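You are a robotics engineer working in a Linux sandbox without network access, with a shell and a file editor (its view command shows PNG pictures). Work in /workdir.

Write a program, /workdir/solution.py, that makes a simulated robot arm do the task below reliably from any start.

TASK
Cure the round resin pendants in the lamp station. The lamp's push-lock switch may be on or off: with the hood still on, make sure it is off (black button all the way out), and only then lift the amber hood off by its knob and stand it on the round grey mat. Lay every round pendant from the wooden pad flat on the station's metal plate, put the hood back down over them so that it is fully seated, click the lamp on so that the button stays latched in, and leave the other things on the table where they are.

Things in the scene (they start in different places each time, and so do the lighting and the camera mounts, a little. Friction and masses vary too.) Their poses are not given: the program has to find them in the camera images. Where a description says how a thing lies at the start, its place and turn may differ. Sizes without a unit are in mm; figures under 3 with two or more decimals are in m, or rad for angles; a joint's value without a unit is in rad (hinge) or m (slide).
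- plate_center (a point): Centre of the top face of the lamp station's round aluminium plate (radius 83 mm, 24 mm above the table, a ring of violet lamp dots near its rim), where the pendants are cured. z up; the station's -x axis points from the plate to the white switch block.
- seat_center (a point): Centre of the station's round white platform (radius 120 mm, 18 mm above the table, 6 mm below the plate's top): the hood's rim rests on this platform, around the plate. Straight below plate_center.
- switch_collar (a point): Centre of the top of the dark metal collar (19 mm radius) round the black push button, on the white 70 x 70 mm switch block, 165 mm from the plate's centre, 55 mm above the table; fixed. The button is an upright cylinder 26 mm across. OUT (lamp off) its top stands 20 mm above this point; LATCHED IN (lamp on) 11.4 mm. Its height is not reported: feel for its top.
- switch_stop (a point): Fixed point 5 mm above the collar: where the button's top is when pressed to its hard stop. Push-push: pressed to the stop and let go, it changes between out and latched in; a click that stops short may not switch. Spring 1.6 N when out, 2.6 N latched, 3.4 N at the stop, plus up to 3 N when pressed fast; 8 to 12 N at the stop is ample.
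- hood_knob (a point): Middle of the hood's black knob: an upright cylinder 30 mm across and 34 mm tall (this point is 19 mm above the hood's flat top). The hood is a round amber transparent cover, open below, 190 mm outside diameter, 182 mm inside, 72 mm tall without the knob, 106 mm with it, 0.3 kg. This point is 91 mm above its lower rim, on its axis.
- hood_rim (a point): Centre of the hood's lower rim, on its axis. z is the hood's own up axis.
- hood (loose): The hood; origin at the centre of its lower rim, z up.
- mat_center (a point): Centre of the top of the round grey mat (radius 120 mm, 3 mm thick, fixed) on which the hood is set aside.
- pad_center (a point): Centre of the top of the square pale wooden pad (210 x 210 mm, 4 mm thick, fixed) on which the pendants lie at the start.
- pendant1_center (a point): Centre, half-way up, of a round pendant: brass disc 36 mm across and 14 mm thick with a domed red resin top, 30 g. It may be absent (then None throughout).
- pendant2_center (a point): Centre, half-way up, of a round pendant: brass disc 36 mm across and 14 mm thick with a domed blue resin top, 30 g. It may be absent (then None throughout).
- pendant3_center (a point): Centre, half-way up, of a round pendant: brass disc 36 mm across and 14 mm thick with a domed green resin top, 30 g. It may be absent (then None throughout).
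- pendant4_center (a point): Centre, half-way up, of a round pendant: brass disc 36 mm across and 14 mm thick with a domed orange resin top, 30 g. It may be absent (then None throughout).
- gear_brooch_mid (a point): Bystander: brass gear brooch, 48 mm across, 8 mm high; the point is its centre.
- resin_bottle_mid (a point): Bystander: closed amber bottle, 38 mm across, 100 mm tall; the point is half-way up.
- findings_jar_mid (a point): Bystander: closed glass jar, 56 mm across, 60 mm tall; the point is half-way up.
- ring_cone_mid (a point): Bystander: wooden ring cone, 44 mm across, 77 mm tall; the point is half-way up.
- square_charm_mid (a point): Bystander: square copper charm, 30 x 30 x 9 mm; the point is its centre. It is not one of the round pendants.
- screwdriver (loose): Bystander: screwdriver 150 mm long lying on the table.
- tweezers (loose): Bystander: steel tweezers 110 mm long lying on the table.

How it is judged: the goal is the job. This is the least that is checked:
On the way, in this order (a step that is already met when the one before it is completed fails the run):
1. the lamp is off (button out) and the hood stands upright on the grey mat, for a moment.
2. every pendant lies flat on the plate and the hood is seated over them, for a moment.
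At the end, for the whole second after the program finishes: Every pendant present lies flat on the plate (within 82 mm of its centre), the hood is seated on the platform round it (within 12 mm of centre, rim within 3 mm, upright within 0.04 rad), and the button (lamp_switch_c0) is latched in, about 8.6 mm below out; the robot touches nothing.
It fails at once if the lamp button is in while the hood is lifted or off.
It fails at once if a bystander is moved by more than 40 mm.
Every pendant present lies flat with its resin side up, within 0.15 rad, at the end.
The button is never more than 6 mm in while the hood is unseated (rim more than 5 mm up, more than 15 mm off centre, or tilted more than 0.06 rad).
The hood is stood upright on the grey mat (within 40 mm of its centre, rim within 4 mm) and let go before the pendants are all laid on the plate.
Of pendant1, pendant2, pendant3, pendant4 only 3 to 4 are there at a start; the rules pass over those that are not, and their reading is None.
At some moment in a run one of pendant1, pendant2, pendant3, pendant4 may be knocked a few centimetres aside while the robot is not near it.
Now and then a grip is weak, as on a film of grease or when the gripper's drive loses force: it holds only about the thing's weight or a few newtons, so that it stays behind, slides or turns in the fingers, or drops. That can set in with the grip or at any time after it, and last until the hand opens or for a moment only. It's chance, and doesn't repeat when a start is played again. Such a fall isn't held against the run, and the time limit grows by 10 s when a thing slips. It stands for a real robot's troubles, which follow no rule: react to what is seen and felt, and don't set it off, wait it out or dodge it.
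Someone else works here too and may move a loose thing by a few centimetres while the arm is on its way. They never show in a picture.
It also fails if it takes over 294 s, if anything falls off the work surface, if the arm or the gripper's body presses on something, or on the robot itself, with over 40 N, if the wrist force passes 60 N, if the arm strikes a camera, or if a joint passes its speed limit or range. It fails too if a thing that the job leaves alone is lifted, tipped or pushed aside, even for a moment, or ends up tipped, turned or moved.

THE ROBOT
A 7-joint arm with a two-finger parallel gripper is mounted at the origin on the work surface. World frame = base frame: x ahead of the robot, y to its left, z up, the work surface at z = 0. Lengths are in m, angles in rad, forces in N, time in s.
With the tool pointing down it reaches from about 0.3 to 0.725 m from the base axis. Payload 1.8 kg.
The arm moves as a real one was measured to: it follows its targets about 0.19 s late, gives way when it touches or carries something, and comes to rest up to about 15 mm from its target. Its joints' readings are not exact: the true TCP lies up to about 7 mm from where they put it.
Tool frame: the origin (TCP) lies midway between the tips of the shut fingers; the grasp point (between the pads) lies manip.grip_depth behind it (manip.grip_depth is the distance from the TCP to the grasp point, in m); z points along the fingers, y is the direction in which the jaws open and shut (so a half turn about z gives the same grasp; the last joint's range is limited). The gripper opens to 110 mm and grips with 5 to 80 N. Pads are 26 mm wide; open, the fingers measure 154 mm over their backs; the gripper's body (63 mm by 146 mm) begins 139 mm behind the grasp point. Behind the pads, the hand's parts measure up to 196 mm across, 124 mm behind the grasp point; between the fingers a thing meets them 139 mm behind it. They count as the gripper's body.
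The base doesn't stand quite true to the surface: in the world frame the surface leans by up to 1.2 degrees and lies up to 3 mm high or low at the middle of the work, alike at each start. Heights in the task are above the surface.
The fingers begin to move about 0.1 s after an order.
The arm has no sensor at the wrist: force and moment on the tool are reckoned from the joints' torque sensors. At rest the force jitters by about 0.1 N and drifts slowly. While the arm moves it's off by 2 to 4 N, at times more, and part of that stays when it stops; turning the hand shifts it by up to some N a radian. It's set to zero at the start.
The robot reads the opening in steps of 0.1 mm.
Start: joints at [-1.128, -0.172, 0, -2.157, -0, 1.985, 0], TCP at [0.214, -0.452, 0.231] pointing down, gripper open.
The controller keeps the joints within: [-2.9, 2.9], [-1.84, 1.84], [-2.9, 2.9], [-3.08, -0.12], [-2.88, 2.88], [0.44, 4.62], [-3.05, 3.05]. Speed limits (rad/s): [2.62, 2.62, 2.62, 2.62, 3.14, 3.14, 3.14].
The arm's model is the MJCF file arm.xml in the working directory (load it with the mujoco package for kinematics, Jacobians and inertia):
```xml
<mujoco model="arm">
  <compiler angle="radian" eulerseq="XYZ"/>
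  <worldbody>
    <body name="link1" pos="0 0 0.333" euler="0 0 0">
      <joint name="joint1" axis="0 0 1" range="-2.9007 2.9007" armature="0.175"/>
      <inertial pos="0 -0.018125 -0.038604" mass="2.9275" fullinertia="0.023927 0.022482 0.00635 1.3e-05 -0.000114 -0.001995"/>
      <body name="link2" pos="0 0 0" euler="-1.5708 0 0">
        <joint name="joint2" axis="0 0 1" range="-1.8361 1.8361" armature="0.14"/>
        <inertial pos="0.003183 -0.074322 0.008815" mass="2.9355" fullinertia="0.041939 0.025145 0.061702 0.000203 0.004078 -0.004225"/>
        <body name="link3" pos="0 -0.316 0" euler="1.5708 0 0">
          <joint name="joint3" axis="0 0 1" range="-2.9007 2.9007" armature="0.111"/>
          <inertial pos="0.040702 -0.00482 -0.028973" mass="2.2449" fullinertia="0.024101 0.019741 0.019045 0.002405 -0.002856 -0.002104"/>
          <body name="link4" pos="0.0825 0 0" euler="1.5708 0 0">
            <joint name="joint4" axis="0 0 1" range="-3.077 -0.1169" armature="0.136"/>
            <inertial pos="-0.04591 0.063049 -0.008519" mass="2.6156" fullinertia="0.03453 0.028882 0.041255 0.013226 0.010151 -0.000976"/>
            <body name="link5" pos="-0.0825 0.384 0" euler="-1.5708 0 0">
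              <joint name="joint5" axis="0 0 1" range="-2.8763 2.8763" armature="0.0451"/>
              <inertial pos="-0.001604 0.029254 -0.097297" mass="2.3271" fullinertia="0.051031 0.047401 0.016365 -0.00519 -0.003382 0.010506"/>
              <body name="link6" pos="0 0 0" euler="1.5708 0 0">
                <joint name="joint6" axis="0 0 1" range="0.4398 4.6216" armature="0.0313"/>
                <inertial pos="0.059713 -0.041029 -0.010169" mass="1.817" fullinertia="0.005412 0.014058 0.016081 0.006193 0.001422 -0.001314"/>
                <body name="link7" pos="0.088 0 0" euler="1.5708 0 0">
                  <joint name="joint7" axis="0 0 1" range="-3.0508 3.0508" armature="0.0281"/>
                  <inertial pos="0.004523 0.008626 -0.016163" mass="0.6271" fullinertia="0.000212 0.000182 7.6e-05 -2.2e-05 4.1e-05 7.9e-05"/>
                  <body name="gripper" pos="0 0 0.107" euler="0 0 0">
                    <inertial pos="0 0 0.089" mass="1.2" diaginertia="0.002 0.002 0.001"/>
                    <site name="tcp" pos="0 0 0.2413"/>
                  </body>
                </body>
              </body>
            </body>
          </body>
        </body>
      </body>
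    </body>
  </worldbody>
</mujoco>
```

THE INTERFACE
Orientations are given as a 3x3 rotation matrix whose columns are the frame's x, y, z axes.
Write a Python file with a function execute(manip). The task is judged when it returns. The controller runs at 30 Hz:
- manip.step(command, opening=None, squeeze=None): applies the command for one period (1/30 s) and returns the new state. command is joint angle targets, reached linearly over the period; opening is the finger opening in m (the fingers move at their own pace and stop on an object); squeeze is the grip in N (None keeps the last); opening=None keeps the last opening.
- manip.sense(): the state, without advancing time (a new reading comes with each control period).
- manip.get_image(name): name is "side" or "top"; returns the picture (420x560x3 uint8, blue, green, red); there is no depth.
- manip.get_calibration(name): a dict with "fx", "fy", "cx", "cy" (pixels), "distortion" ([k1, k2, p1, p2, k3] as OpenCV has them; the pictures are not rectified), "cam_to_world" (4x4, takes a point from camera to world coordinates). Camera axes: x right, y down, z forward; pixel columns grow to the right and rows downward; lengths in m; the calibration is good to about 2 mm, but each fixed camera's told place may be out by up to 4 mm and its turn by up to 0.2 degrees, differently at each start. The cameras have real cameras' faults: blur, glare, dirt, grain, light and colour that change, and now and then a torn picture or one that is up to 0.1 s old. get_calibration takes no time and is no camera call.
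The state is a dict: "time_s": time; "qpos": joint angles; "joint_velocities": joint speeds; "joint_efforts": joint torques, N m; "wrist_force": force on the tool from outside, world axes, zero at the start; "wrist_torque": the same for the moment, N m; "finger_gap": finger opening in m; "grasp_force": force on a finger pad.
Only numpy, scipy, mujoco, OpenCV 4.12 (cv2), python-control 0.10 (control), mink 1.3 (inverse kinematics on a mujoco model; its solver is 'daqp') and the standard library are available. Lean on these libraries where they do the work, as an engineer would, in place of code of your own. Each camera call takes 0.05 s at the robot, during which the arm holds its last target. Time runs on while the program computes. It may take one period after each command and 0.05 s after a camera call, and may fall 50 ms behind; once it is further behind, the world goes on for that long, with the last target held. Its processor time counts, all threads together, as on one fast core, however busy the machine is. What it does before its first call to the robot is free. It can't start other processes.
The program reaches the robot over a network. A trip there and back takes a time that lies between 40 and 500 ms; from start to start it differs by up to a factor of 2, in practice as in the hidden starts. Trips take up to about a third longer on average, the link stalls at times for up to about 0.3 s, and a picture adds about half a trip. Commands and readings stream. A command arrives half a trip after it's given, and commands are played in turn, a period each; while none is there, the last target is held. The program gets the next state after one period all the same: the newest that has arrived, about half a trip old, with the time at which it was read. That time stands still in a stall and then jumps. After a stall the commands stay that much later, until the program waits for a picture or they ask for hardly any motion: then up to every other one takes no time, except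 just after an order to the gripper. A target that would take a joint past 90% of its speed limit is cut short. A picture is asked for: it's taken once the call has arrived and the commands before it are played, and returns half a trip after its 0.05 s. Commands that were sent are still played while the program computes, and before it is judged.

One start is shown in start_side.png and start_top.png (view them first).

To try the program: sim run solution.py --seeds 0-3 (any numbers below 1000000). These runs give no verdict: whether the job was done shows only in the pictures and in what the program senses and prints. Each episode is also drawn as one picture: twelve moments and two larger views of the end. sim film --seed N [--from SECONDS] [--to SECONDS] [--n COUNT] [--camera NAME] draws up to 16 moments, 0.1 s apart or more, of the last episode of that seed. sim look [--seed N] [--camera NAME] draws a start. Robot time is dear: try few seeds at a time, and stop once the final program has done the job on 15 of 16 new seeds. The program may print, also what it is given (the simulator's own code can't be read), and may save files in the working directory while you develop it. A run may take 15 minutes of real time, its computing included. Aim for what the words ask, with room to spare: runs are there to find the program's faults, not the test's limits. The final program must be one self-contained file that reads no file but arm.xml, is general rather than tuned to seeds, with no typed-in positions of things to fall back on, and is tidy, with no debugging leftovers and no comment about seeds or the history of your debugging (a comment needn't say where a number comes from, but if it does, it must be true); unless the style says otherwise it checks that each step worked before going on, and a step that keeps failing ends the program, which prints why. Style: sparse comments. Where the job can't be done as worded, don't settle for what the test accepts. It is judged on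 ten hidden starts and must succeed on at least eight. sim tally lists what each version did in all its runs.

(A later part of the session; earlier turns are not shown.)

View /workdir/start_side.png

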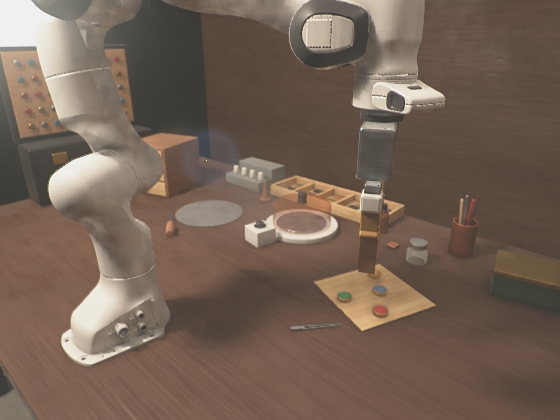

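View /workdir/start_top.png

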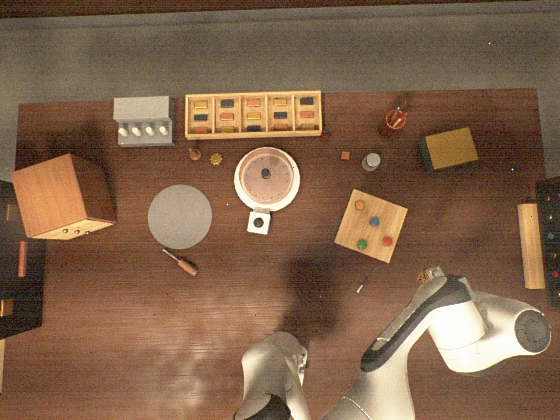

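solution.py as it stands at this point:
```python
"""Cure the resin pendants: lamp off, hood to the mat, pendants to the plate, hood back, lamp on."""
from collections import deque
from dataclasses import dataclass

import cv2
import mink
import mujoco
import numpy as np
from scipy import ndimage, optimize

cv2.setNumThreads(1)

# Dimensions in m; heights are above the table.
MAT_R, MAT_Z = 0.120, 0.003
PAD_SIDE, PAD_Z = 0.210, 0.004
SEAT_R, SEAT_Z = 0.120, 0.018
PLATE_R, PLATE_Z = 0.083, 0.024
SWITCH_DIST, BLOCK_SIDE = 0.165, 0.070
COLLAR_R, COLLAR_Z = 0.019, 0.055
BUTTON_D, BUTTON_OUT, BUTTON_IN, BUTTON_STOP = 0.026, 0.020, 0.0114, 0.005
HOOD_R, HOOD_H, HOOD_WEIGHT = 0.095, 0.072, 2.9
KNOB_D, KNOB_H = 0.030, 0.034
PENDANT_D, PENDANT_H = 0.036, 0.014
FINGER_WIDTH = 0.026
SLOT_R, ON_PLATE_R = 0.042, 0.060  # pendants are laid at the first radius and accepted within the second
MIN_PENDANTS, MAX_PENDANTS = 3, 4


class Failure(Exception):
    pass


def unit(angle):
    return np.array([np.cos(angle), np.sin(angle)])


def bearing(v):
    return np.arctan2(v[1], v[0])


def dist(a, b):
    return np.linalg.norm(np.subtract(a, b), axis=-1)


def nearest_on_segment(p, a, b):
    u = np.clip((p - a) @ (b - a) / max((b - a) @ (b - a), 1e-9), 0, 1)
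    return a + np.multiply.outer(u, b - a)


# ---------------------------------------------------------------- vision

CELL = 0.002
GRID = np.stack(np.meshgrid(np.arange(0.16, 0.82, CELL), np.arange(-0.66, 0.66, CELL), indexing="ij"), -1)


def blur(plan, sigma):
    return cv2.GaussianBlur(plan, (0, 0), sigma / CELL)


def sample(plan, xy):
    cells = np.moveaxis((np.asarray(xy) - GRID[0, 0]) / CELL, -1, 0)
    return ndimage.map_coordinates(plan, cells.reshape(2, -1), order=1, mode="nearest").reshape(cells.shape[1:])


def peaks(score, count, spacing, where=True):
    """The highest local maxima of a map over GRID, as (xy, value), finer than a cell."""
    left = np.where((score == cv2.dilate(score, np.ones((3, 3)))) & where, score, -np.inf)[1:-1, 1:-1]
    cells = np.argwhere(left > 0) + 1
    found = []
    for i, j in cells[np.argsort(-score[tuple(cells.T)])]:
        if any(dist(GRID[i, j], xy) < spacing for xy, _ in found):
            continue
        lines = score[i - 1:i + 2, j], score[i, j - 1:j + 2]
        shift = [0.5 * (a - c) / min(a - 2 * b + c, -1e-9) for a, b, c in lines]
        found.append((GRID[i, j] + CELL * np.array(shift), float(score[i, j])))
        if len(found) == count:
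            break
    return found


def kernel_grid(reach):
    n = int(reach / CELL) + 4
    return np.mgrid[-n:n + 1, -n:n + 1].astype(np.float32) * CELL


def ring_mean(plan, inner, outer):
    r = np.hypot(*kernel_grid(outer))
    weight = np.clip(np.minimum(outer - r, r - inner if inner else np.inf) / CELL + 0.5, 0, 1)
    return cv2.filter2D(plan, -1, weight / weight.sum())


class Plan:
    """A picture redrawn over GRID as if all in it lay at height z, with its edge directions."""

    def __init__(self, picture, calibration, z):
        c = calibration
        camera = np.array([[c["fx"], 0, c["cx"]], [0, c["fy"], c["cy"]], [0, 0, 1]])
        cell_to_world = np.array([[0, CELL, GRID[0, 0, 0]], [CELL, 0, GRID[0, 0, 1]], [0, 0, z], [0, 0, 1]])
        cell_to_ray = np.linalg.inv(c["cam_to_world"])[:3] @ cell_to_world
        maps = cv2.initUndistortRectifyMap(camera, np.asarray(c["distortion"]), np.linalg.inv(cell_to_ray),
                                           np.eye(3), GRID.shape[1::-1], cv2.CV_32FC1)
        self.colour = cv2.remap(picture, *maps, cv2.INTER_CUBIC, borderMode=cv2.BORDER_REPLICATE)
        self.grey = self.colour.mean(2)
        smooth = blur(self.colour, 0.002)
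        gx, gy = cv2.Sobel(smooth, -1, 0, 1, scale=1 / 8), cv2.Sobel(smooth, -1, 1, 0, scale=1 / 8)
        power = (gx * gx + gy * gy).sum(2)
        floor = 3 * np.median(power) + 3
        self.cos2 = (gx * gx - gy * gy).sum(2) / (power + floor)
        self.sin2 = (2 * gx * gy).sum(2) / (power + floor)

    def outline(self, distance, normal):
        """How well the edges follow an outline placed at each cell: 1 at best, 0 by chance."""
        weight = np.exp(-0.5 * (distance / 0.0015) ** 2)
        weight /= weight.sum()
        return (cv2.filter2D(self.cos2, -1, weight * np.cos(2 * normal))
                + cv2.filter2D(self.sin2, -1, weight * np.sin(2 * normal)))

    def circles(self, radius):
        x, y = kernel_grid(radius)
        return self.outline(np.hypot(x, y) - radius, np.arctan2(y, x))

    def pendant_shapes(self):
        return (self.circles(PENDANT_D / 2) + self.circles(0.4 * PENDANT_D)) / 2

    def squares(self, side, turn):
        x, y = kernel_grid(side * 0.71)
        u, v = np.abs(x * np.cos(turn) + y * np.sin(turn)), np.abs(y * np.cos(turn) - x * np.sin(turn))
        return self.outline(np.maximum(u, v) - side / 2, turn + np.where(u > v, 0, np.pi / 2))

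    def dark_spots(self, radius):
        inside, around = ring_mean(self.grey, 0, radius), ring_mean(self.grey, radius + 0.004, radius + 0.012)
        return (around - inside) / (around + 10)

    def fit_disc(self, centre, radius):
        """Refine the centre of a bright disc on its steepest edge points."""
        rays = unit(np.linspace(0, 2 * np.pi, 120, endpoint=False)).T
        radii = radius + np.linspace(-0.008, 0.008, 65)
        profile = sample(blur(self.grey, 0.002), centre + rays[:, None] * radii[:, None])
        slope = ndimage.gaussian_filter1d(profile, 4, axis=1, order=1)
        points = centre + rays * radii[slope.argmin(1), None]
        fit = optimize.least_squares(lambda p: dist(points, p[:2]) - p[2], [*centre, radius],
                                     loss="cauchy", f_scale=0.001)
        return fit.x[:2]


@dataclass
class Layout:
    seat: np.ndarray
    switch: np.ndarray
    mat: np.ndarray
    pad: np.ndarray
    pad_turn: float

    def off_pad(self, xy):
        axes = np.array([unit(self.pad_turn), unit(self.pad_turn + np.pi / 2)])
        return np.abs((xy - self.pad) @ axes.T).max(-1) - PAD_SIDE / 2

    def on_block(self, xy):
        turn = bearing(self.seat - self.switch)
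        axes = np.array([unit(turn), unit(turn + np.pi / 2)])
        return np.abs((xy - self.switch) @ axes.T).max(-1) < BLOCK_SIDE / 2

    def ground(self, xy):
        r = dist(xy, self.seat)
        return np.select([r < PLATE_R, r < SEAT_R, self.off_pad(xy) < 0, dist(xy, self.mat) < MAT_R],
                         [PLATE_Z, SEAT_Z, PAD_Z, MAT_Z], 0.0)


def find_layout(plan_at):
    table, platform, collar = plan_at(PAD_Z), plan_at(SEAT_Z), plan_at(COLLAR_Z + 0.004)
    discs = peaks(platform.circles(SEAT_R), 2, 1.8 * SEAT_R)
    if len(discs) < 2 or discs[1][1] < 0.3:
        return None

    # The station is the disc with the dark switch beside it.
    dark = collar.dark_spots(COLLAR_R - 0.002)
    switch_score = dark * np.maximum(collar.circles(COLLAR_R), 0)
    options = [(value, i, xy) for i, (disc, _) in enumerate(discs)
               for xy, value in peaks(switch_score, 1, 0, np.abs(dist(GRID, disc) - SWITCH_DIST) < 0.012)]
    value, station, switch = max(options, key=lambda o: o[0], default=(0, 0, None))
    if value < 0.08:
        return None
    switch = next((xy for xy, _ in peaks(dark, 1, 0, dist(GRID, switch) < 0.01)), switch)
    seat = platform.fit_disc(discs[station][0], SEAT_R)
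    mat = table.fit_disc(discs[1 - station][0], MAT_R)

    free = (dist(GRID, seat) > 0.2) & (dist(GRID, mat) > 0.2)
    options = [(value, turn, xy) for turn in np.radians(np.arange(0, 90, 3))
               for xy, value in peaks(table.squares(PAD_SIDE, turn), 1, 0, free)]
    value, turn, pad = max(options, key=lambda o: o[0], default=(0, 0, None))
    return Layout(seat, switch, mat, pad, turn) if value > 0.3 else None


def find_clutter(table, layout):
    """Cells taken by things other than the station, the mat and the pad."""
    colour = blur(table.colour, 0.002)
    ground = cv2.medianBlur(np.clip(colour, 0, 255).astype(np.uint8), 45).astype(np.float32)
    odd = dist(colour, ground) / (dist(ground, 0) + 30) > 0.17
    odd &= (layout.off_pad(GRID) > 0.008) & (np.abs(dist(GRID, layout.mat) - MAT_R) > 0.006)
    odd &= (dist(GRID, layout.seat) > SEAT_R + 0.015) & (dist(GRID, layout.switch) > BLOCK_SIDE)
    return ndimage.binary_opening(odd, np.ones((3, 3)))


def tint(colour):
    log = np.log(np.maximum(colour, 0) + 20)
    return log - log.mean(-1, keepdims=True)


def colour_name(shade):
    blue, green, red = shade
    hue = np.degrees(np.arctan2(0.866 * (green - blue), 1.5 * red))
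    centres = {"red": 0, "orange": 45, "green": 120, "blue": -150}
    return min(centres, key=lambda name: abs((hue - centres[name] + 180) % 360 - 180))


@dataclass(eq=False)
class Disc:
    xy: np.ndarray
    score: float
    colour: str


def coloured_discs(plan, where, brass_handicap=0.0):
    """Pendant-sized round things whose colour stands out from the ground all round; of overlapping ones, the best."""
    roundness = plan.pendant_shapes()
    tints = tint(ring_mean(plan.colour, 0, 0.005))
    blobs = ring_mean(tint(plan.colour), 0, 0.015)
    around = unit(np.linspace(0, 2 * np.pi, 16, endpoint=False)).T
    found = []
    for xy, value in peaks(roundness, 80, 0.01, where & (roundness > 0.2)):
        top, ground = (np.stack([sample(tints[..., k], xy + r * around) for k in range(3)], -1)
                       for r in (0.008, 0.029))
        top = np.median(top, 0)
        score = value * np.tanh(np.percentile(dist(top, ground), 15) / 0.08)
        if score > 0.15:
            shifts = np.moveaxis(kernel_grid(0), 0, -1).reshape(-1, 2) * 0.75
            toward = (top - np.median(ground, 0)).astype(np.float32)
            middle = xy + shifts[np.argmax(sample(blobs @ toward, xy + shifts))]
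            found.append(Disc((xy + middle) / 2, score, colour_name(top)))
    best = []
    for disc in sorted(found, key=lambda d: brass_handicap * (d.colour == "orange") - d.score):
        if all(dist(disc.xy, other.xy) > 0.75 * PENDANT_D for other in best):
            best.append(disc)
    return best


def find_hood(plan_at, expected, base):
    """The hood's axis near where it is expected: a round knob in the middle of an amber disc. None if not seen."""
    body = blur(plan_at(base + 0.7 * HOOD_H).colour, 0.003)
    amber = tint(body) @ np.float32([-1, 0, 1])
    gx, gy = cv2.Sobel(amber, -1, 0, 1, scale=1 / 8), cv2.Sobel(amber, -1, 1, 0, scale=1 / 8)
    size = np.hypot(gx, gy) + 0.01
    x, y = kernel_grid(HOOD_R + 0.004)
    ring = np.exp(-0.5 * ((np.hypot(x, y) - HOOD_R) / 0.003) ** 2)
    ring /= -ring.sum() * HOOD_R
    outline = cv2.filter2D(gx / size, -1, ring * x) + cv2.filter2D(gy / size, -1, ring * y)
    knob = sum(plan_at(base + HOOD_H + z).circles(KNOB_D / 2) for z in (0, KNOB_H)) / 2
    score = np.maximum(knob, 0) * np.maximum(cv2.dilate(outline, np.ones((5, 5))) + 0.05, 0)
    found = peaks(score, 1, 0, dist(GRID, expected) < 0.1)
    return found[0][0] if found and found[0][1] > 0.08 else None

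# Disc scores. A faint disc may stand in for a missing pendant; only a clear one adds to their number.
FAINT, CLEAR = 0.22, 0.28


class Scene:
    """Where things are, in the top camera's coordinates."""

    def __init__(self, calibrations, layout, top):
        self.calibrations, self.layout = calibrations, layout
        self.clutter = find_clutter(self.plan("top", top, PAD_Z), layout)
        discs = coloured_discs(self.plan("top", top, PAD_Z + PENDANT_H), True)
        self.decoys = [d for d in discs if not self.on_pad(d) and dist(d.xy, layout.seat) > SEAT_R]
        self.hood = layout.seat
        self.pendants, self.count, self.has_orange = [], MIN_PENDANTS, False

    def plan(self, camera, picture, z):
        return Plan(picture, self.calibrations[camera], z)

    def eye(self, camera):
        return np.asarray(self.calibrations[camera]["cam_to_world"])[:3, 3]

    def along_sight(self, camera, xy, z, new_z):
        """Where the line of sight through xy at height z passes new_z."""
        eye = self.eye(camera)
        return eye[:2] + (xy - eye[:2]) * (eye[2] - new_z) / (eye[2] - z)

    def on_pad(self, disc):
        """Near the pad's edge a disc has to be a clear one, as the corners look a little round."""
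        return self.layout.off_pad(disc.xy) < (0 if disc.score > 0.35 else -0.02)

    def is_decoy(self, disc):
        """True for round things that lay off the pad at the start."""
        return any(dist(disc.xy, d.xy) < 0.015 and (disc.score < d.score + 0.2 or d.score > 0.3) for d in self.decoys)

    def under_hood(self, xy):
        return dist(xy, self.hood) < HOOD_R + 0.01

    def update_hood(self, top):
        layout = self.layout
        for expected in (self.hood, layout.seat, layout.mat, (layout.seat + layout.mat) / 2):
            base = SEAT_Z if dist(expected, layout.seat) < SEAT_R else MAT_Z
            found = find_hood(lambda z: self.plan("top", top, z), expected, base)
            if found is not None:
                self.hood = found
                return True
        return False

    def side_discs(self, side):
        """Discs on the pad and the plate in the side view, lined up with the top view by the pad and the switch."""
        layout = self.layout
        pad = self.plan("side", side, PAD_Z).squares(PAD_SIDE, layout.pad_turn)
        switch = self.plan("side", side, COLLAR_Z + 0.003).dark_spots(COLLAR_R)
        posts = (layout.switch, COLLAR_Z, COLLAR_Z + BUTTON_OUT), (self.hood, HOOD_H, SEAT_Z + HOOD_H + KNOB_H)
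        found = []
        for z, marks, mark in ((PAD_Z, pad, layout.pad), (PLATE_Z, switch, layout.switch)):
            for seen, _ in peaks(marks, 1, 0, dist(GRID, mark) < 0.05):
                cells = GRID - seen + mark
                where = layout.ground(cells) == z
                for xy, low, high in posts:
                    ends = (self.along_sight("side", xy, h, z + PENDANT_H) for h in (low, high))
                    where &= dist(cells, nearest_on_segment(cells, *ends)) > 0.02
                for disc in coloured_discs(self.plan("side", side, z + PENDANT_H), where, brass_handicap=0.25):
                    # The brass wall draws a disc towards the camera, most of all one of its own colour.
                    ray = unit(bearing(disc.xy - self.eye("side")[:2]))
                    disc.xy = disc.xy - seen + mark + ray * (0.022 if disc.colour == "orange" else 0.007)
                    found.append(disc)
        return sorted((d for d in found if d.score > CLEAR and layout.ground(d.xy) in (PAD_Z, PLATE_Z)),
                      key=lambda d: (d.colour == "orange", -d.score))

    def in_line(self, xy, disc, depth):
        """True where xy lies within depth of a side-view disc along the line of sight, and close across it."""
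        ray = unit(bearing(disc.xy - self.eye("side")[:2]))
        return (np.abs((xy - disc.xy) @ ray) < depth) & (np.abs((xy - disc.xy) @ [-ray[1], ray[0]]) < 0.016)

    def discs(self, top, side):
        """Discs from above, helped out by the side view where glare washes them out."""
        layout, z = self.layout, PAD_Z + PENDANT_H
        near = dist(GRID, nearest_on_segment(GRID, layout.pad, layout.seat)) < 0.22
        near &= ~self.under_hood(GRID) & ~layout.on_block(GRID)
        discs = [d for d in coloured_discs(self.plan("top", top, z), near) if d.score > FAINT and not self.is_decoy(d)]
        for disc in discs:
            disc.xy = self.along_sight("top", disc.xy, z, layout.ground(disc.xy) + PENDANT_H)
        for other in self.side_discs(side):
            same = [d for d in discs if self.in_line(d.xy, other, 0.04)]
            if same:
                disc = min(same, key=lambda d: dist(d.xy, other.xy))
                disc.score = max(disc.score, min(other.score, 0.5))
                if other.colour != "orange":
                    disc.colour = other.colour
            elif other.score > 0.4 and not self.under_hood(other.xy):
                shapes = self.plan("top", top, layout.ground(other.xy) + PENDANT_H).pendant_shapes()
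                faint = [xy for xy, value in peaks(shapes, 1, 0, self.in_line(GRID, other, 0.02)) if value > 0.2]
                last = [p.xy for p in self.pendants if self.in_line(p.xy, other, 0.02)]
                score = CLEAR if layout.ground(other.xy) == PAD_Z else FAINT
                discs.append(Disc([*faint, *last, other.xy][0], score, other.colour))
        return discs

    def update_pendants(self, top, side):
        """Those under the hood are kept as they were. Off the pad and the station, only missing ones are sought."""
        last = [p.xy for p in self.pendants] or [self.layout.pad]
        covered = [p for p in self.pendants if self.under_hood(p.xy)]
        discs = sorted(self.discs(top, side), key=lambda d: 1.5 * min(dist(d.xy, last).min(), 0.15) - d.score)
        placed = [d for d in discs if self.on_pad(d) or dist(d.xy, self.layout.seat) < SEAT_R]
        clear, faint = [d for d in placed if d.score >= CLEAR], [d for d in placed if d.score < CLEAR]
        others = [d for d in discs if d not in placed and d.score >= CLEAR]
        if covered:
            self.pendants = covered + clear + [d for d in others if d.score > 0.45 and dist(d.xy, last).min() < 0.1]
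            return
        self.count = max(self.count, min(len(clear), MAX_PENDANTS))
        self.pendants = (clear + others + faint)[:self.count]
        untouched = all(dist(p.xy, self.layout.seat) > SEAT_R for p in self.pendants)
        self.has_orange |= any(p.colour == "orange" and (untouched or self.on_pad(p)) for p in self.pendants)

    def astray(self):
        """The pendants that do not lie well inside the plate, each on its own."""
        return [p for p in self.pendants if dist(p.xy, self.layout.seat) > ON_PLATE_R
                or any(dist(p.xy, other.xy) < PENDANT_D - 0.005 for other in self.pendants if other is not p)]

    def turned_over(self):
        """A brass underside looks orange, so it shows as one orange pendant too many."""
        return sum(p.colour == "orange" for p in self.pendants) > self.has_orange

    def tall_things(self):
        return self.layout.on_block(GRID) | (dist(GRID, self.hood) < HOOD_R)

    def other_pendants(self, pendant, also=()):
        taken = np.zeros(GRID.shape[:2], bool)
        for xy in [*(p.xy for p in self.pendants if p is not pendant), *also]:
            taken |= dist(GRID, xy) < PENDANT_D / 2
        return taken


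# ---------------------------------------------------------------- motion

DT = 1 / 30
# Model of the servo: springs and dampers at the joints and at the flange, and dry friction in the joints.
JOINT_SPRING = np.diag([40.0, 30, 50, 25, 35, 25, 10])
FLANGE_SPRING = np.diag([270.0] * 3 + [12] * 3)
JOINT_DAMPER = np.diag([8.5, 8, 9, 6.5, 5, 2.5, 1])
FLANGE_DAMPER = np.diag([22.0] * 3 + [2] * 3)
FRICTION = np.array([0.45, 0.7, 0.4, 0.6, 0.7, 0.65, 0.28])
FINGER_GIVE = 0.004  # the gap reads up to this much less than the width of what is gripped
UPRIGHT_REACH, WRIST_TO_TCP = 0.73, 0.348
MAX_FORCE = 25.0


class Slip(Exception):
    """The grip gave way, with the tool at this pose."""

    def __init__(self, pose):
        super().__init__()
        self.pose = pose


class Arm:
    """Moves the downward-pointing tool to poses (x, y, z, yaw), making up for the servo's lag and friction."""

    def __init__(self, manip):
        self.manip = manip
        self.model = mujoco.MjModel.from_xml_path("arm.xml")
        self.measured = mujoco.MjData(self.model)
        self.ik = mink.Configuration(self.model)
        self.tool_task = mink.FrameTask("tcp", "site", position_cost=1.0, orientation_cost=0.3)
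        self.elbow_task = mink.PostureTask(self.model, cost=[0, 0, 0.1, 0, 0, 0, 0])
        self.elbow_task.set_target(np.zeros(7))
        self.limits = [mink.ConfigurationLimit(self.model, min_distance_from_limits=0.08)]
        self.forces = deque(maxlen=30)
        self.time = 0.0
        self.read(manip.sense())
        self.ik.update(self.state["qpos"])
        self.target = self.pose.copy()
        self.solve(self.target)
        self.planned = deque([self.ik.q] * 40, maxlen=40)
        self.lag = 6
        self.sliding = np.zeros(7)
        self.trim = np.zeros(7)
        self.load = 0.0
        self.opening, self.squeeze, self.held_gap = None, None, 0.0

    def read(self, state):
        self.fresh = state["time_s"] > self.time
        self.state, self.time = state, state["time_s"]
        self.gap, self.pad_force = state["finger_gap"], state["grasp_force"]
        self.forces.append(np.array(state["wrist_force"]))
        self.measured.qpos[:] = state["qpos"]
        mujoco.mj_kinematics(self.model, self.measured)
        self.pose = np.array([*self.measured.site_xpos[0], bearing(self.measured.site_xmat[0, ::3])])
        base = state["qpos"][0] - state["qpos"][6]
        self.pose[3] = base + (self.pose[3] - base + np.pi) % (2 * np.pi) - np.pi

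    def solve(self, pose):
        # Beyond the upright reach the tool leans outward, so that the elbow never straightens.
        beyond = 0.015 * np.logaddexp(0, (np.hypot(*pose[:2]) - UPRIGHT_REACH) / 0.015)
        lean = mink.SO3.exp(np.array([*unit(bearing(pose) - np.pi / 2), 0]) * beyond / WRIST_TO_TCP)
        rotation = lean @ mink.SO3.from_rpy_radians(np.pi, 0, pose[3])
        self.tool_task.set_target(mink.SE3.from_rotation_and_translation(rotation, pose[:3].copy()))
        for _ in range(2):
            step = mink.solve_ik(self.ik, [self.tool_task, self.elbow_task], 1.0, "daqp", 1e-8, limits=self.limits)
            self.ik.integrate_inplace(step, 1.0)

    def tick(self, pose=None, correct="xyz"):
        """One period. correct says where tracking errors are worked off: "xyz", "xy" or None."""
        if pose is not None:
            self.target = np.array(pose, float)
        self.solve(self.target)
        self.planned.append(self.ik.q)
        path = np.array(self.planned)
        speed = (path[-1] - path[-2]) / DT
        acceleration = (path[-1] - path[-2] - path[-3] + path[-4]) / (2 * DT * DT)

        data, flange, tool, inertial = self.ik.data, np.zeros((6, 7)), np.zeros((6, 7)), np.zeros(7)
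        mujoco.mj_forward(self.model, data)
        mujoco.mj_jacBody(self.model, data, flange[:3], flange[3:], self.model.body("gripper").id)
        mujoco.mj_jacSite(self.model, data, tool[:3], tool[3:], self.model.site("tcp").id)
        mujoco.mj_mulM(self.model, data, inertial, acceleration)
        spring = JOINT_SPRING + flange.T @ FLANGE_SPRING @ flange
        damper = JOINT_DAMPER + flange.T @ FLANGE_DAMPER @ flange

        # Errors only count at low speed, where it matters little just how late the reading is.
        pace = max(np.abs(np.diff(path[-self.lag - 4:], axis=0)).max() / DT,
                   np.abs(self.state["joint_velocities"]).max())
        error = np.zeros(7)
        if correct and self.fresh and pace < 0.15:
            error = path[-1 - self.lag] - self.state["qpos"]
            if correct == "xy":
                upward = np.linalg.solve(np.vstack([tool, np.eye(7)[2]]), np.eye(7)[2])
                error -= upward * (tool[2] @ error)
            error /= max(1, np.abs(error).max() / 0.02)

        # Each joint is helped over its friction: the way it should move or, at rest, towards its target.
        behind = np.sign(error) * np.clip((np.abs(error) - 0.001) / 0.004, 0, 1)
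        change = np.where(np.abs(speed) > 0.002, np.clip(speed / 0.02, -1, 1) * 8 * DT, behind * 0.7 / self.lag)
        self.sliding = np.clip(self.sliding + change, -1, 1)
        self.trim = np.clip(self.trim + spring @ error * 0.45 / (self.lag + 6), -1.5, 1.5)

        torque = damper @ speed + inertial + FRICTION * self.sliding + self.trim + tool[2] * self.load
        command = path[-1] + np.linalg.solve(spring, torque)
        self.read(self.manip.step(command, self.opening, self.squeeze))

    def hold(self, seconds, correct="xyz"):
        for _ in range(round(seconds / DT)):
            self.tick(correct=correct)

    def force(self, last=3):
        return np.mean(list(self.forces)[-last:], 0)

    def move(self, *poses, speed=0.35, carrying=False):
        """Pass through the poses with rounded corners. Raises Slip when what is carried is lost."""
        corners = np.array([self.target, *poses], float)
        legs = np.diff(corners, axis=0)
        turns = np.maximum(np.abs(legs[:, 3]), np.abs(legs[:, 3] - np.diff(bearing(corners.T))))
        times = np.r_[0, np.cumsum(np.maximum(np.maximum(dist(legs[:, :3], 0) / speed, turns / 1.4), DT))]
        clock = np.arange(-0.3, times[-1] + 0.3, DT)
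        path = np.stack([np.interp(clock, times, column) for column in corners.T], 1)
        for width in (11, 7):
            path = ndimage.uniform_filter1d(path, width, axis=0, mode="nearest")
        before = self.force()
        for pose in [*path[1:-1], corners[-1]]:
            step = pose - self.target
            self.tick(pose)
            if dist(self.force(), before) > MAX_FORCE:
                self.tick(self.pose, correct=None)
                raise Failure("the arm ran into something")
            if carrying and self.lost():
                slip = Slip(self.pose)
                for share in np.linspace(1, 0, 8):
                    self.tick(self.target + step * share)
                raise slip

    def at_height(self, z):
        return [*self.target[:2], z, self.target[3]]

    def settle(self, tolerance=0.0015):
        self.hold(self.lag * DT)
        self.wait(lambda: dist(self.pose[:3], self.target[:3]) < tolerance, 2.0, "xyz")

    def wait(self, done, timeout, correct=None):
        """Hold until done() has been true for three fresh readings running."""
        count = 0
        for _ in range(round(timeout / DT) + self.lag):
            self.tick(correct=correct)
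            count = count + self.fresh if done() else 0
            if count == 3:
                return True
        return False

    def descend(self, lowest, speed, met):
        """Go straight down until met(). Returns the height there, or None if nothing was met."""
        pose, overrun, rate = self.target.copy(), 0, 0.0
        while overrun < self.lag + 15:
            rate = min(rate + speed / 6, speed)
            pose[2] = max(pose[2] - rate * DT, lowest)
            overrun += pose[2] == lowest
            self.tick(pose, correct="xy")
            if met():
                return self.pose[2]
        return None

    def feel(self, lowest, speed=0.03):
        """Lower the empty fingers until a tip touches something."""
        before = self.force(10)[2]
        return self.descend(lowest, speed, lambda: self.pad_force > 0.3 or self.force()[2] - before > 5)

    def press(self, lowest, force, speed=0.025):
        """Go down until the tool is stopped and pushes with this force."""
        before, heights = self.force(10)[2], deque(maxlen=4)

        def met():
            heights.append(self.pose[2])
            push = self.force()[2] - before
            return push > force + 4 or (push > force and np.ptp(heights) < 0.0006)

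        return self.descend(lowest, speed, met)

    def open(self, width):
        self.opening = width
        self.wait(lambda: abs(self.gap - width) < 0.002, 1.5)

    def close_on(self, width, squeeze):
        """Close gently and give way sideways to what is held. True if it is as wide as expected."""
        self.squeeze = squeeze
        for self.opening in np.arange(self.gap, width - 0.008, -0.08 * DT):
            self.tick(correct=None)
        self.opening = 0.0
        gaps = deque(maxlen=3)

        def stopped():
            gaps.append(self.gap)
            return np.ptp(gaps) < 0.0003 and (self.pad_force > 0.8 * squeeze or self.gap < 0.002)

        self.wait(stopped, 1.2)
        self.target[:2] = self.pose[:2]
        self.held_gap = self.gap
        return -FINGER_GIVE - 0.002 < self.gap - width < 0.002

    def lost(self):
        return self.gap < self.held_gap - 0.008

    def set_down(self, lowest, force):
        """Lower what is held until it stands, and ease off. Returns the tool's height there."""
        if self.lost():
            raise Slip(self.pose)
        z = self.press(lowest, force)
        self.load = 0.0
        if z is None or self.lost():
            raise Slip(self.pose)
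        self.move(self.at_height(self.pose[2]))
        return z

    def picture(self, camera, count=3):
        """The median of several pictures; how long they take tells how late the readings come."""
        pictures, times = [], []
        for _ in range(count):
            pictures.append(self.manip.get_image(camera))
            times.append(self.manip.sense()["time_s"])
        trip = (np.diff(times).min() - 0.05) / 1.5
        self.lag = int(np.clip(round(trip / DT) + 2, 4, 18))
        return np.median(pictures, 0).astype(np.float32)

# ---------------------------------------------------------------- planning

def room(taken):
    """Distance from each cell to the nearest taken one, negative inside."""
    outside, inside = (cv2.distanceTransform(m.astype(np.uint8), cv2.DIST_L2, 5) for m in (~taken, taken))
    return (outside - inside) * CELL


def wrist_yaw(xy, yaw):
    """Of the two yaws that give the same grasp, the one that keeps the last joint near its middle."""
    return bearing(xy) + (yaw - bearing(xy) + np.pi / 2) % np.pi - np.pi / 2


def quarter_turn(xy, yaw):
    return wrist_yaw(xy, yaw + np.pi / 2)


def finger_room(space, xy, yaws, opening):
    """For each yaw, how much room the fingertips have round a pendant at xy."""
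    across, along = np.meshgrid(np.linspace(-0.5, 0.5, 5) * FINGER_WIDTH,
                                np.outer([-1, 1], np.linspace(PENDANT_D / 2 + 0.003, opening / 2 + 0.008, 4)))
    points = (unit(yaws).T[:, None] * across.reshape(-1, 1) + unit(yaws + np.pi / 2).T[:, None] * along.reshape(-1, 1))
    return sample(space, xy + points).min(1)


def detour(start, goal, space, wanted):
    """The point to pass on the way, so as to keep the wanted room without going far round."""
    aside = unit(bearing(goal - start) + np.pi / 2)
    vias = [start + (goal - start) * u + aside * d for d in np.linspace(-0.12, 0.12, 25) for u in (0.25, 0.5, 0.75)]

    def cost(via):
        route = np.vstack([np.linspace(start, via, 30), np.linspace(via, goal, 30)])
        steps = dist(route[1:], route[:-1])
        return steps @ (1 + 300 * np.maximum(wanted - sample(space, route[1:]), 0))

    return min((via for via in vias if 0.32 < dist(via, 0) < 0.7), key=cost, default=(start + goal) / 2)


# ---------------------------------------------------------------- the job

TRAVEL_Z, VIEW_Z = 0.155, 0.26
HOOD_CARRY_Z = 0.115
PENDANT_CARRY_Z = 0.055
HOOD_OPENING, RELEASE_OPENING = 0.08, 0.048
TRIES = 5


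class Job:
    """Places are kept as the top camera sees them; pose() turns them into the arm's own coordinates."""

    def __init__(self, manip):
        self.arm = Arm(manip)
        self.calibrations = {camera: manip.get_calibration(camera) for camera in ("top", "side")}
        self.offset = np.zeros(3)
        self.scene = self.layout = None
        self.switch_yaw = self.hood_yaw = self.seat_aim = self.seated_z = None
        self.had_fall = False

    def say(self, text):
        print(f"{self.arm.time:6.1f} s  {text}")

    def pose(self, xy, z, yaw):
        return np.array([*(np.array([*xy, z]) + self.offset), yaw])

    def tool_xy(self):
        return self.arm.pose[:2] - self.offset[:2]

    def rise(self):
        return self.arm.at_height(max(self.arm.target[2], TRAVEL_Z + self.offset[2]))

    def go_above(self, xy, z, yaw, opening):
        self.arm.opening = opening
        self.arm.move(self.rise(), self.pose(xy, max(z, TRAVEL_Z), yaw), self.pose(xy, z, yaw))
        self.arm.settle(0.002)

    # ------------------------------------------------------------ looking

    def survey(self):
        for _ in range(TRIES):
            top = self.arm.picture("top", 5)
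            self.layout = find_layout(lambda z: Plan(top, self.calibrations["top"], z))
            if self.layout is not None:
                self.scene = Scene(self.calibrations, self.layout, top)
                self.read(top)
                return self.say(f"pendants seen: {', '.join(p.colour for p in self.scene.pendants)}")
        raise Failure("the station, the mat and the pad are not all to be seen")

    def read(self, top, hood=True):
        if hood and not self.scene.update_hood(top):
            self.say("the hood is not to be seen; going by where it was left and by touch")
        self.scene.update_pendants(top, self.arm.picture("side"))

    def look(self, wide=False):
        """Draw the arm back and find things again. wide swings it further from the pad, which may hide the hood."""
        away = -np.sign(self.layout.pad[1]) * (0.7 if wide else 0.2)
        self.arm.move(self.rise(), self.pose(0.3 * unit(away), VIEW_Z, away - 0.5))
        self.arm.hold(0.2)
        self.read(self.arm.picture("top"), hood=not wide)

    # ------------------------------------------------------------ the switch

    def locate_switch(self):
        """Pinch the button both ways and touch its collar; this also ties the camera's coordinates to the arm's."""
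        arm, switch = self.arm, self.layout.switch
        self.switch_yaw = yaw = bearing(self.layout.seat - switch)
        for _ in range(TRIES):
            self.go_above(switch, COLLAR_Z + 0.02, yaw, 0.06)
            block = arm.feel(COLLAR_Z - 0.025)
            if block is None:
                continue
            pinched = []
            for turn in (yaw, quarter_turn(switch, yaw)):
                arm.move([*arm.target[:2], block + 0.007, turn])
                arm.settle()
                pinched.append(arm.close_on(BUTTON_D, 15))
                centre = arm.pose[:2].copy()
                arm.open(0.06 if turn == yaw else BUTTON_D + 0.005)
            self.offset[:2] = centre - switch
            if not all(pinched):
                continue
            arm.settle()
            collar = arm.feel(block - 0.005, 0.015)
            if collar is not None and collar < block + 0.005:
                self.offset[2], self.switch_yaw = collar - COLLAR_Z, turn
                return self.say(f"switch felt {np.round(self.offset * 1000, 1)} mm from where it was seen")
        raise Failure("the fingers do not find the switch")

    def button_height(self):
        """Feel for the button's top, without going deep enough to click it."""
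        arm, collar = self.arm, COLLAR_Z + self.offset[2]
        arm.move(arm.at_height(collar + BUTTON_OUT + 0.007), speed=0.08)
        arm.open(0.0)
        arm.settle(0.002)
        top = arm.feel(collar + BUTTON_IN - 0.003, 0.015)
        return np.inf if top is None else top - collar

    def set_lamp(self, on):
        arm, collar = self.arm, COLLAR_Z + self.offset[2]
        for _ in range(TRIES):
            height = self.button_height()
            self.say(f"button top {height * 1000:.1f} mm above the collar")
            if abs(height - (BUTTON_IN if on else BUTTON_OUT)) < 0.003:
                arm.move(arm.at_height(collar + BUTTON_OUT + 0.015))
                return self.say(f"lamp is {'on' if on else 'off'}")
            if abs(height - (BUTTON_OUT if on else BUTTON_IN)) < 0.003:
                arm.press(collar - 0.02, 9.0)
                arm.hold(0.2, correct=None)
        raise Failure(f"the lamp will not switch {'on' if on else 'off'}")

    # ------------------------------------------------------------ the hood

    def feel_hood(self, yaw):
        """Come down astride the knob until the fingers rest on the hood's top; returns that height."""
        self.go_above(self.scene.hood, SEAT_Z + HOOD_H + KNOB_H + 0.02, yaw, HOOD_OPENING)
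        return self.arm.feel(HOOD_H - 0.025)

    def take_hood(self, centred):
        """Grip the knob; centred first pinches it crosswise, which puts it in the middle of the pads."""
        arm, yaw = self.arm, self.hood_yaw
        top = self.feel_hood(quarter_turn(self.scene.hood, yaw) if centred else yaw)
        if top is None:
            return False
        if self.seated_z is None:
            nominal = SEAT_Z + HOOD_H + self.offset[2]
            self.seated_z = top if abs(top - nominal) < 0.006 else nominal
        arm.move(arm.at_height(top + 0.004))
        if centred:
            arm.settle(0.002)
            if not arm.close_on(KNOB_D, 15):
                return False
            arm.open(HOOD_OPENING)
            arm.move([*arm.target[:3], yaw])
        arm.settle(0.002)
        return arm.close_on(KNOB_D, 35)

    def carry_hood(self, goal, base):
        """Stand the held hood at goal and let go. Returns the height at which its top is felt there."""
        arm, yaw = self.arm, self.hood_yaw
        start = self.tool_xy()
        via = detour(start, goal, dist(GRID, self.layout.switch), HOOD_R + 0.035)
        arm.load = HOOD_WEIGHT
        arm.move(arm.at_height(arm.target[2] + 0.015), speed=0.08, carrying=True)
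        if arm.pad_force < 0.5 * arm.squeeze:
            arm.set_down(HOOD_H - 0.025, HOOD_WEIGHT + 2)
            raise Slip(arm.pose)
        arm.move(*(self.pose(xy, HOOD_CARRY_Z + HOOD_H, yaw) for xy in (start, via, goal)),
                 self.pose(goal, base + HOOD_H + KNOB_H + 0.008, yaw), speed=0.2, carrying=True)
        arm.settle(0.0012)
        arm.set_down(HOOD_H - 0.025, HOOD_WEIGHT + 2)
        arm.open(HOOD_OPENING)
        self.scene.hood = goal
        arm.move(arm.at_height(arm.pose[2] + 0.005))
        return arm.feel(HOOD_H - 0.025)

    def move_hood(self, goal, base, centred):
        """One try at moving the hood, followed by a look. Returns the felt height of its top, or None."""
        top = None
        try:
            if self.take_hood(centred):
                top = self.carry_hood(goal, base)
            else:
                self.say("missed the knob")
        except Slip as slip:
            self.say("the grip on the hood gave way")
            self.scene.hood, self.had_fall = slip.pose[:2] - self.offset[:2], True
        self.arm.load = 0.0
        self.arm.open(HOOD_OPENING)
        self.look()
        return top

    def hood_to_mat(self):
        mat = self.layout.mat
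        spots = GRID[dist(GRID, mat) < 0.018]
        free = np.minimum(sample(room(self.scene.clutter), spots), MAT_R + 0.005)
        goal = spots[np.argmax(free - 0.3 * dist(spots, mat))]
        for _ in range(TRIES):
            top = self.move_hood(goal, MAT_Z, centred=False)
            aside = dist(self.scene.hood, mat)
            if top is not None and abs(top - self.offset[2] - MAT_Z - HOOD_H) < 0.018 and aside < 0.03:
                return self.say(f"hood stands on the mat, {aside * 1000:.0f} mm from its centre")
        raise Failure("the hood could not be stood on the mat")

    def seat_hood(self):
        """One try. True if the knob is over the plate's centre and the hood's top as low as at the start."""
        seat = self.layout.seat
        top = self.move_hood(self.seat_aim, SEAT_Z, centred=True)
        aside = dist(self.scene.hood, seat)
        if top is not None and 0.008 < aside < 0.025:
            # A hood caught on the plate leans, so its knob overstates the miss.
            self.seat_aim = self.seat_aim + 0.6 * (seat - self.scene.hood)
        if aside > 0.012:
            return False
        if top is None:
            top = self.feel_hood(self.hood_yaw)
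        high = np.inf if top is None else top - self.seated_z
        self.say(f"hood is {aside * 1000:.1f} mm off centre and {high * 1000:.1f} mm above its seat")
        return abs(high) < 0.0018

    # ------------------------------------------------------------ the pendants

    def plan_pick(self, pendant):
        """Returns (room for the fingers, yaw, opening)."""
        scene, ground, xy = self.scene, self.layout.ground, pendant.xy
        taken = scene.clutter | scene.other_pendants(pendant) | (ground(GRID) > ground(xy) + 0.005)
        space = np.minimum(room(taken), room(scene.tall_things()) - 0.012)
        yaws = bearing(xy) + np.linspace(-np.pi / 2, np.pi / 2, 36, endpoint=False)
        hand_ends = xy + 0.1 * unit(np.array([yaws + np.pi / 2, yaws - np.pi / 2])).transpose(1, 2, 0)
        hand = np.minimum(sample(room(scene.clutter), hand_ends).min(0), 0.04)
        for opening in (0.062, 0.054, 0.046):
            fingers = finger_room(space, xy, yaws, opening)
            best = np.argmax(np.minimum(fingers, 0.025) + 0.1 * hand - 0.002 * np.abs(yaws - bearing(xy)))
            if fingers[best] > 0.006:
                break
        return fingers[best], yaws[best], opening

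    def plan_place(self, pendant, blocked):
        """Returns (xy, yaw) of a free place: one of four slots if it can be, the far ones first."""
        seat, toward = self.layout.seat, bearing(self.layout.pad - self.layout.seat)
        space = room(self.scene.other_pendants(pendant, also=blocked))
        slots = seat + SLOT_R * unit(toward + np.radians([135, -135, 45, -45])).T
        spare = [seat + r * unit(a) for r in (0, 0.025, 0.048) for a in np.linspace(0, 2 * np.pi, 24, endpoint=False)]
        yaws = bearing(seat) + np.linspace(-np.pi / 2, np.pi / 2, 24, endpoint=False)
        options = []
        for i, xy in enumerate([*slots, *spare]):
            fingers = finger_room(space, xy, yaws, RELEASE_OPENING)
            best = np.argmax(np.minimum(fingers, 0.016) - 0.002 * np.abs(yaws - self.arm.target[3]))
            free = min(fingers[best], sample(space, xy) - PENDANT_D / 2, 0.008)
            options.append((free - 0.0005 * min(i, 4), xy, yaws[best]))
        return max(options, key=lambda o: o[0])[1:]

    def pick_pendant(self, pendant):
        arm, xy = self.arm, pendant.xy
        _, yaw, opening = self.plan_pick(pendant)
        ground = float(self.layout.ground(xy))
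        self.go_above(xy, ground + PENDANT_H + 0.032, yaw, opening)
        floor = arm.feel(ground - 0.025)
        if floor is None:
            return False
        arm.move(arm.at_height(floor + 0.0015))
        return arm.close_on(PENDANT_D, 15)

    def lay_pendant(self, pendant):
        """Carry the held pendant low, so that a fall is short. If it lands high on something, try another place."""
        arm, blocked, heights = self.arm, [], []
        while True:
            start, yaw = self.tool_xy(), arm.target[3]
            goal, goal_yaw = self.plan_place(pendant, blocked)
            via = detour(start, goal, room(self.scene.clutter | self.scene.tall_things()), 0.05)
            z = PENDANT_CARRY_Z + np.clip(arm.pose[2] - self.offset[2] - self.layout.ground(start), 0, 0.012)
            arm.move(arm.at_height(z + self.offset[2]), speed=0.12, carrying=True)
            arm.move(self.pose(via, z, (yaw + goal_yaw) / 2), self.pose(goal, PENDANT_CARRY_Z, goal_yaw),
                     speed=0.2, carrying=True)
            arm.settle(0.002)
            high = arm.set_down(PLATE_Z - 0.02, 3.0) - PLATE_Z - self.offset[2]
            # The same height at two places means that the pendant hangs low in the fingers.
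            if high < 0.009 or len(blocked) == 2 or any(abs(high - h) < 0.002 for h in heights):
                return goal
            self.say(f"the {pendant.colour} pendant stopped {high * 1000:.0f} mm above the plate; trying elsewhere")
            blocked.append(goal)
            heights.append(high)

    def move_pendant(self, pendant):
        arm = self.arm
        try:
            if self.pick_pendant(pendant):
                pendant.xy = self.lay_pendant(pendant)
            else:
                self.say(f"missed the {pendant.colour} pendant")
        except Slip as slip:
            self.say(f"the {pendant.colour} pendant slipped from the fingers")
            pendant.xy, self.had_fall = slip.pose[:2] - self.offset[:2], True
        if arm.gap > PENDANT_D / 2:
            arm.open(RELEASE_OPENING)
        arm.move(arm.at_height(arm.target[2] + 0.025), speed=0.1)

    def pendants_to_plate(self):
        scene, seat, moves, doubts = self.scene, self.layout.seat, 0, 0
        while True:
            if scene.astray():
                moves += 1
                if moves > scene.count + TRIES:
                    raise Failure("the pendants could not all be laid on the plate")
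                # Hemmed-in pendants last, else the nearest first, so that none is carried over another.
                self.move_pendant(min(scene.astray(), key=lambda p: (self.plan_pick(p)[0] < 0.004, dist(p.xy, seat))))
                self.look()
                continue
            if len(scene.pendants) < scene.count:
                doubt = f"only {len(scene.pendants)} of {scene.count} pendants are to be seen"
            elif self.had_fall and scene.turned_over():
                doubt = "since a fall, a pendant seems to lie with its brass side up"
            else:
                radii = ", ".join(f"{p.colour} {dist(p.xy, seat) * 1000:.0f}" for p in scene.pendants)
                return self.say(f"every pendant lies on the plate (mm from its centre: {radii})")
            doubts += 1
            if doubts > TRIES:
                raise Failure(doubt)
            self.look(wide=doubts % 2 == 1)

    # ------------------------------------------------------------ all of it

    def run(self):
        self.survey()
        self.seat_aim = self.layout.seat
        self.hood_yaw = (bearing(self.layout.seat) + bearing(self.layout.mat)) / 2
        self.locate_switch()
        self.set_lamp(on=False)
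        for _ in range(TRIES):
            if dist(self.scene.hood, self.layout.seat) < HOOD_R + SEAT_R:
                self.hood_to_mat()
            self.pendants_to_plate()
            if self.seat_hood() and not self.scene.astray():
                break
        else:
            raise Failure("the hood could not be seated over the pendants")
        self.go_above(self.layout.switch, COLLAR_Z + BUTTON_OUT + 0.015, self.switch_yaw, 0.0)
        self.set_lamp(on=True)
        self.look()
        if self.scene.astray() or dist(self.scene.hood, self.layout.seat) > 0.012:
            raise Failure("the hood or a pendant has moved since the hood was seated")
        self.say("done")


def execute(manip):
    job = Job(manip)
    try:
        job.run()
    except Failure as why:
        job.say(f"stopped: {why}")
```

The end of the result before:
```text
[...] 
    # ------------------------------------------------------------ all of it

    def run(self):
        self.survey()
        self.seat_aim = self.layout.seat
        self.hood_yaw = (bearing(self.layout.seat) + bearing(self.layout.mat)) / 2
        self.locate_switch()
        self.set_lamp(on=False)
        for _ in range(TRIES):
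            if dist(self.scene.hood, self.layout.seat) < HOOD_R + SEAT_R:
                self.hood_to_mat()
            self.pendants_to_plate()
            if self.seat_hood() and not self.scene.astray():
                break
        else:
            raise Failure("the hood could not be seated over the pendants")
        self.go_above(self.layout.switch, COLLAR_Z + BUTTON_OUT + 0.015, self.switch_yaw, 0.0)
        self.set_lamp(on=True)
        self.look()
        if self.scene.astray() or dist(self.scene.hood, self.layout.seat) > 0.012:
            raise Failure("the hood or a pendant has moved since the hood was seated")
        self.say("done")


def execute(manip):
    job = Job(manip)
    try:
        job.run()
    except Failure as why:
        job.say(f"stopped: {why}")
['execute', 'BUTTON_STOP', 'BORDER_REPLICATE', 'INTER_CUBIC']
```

```bash
cd /workdir; python3 - <<'E'
def sub(a,b,n=1):
    global s
    assert s.count(a)==n,(a,s.count(a));s=s.replace(a,b)
s=open('solution.py').read()
sub("BUTTON_D, BUTTON_OUT, BUTTON_IN, BUTTON_STOP = 0.026, 0.020, 0.0114, 0.005","BUTTON_D, BUTTON_OUT, BUTTON_IN = 0.026, 0.020, 0.0114  # heights above the collar")
sub("HOOD_R, HOOD_H, HOOD_WEIGHT = 0.095, 0.072, 2.9\n","HOOD_R, HOOD_H = 0.095, 0.072\nHOOD_WEIGHT = 2.9  # N\n")
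sub("else None\n\n# Disc scores","else None\n\n\n# Disc scores")
sub("astype(np.float32)\n\n# ----","astype(np.float32)\n\n\n# ----")
sub('''        for self.opening in np.arange(self.gap, width - 0.008, -0.08 * DT):
''','''        for opening in np.arange(self.gap, width - 0.008, -0.08 * DT):
            self.opening = opening
''')
sub("                return True\n        return False\n\n    def descend","                return\n\n    def descend")
sub("has been true for three fresh readings running.","has been true for three fresh readings running, or until the timeout.")
sub("self.gap < 0.002)\n\n        self.wait(stopped","self.gap < 0.002)\n\n        self.wait(stopped")
open('solution.py','w').write(s)
E
awk 'length>120{print FILENAME": "FNR}' solution.py; md5sum solution.py; sim run solution.py --seeds 2000-2003 2>&1 | tee data/g1.txt
```

```text
c3a9929842df533ecf315926cc6dee39  solution.py
seed 2000: ran (154.97 s, 10.88 s of it while the program computed)
  peaks (forces smoothed over 0.04 s; joint_speed as a share of its limit): {'wrist_N': 12.09, 'joint_speed': 0.49}; upsets: ['pendant2 knocked at 53.6 s']
  printed:
       0.0 s  pendants seen: blue, green, red, orange
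      15.4 s  switch felt [ 2.3 -6.5 -2.1] mm from where it was seen
      18.7 s  button top 11.1 mm above the collar
      22.2 s  button top 20.0 mm above the collar
      22.8 s  lamp is off
      42.5 s  hood stands on the mat, 4 mm from its centre
     114.0 s  every pendant lies on the plate (mm from its centre: red 41, orange 42, green 42, blue 43)
     138.4 s  hood is 0.7 mm off centre and -0.3 mm above its seat
     144.8 s  button top 20.0 mm above the collar
     149.2 s  button top 11.1 mm above the collar
     149.9 s  lamp is on
     151.7 s  done
seed 2001: ran (158.21 s, 11.52 s of it while the program computed)
  peaks (forces smoothed over 0.04 s; joint_speed as a share of its limit): {'wrist_N': 13.89, 'joint_speed': 0.48}
  printed:
       0.0 s  pendants seen: blue, green, red, orange
      15.9 s  switch felt [ 6.7 -1.1  2.5] mm from where it was seen
      19.4 s  button top 19.6 mm above the collar
      20.1 s  lamp is off
      39.5 s  hood stands on the mat, 4 mm from its centre
     114.6 s  every pendant lies on the plate (mm from its centre: red 42, green 41, orange 48, blue 44)
     140.9 s  hood is 2.0 mm off centre and 0.4 mm above its seat
     147.6 s  button top 19.6 mm above the collar
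     152.2 s  button top 10.7 mm above the collar
     152.9 s  lamp is on
     155.0 s  done
seed 2002: ran (135.94 s, 9.47 s of it while the program computed)
  peaks (forces smoothed over 0.04 s; joint_speed as a share of its limit): {'wrist_N': 13.34, 'joint_speed': 0.47}
  printed:
       0.0 s  pendants seen: red, green, orange
      14.3 s  switch felt [ 4.9 -7.1  0.6] mm from where it was seen
      16.6 s  button top 20.0 mm above the collar
      17.2 s  lamp is off
      37.2 s  hood stands on the mat, 6 mm from its centre
      91.7 s  every pendant lies on the plate (mm from its centre: red 40, orange 40, green 40)
     118.4 s  hood is 2.4 mm off centre and -0.7 mm above its seat
     125.2 s  button top 19.9 mm above the collar
     129.7 s  button top 10.7 mm above the collar
     130.4 s  lamp is on
     132.8 s  done
seed 2003: ran (137.45 s, 9.68 s of it while the program computed)
  peaks (forces smoothed over 0.04 s; joint_speed as a share of its limit): {'wrist_N': 13.62, 'joint_speed': 0.49}
  printed:
       0.0 s  pendants seen: red, green, orange
      15.0 s  switch felt [ 9.1 -2.8  1.9] mm from where it was seen
      17.4 s  button top 19.3 mm above the collar
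      18.0 s  lamp is off
      38.0 s  hood stands on the mat, 6 mm from its centre
      95.9 s  every pendant lies on the plate (mm from its centre: red 40, green 42, orange 38)
     120.7 s  hood is 2.0 mm off centre and 0.5 mm above its seat
     127.0 s  button top 19.1 mm above the collar
     131.6 s  button top 10.3 mm above the collar
     132.3 s  lamp is on
     133.9 s  done
seed 2000 drawn, picture: /workdir/pics/film_20_2000.png
seed 2001 drawn, picture: /workdir/pics/film_20_2001.png
seed 2002 drawn, picture: /workdir/pics/film_20_2002.png
seed 2003 drawn, picture: /workdir/pics/film_20_2003.png
4 run
```

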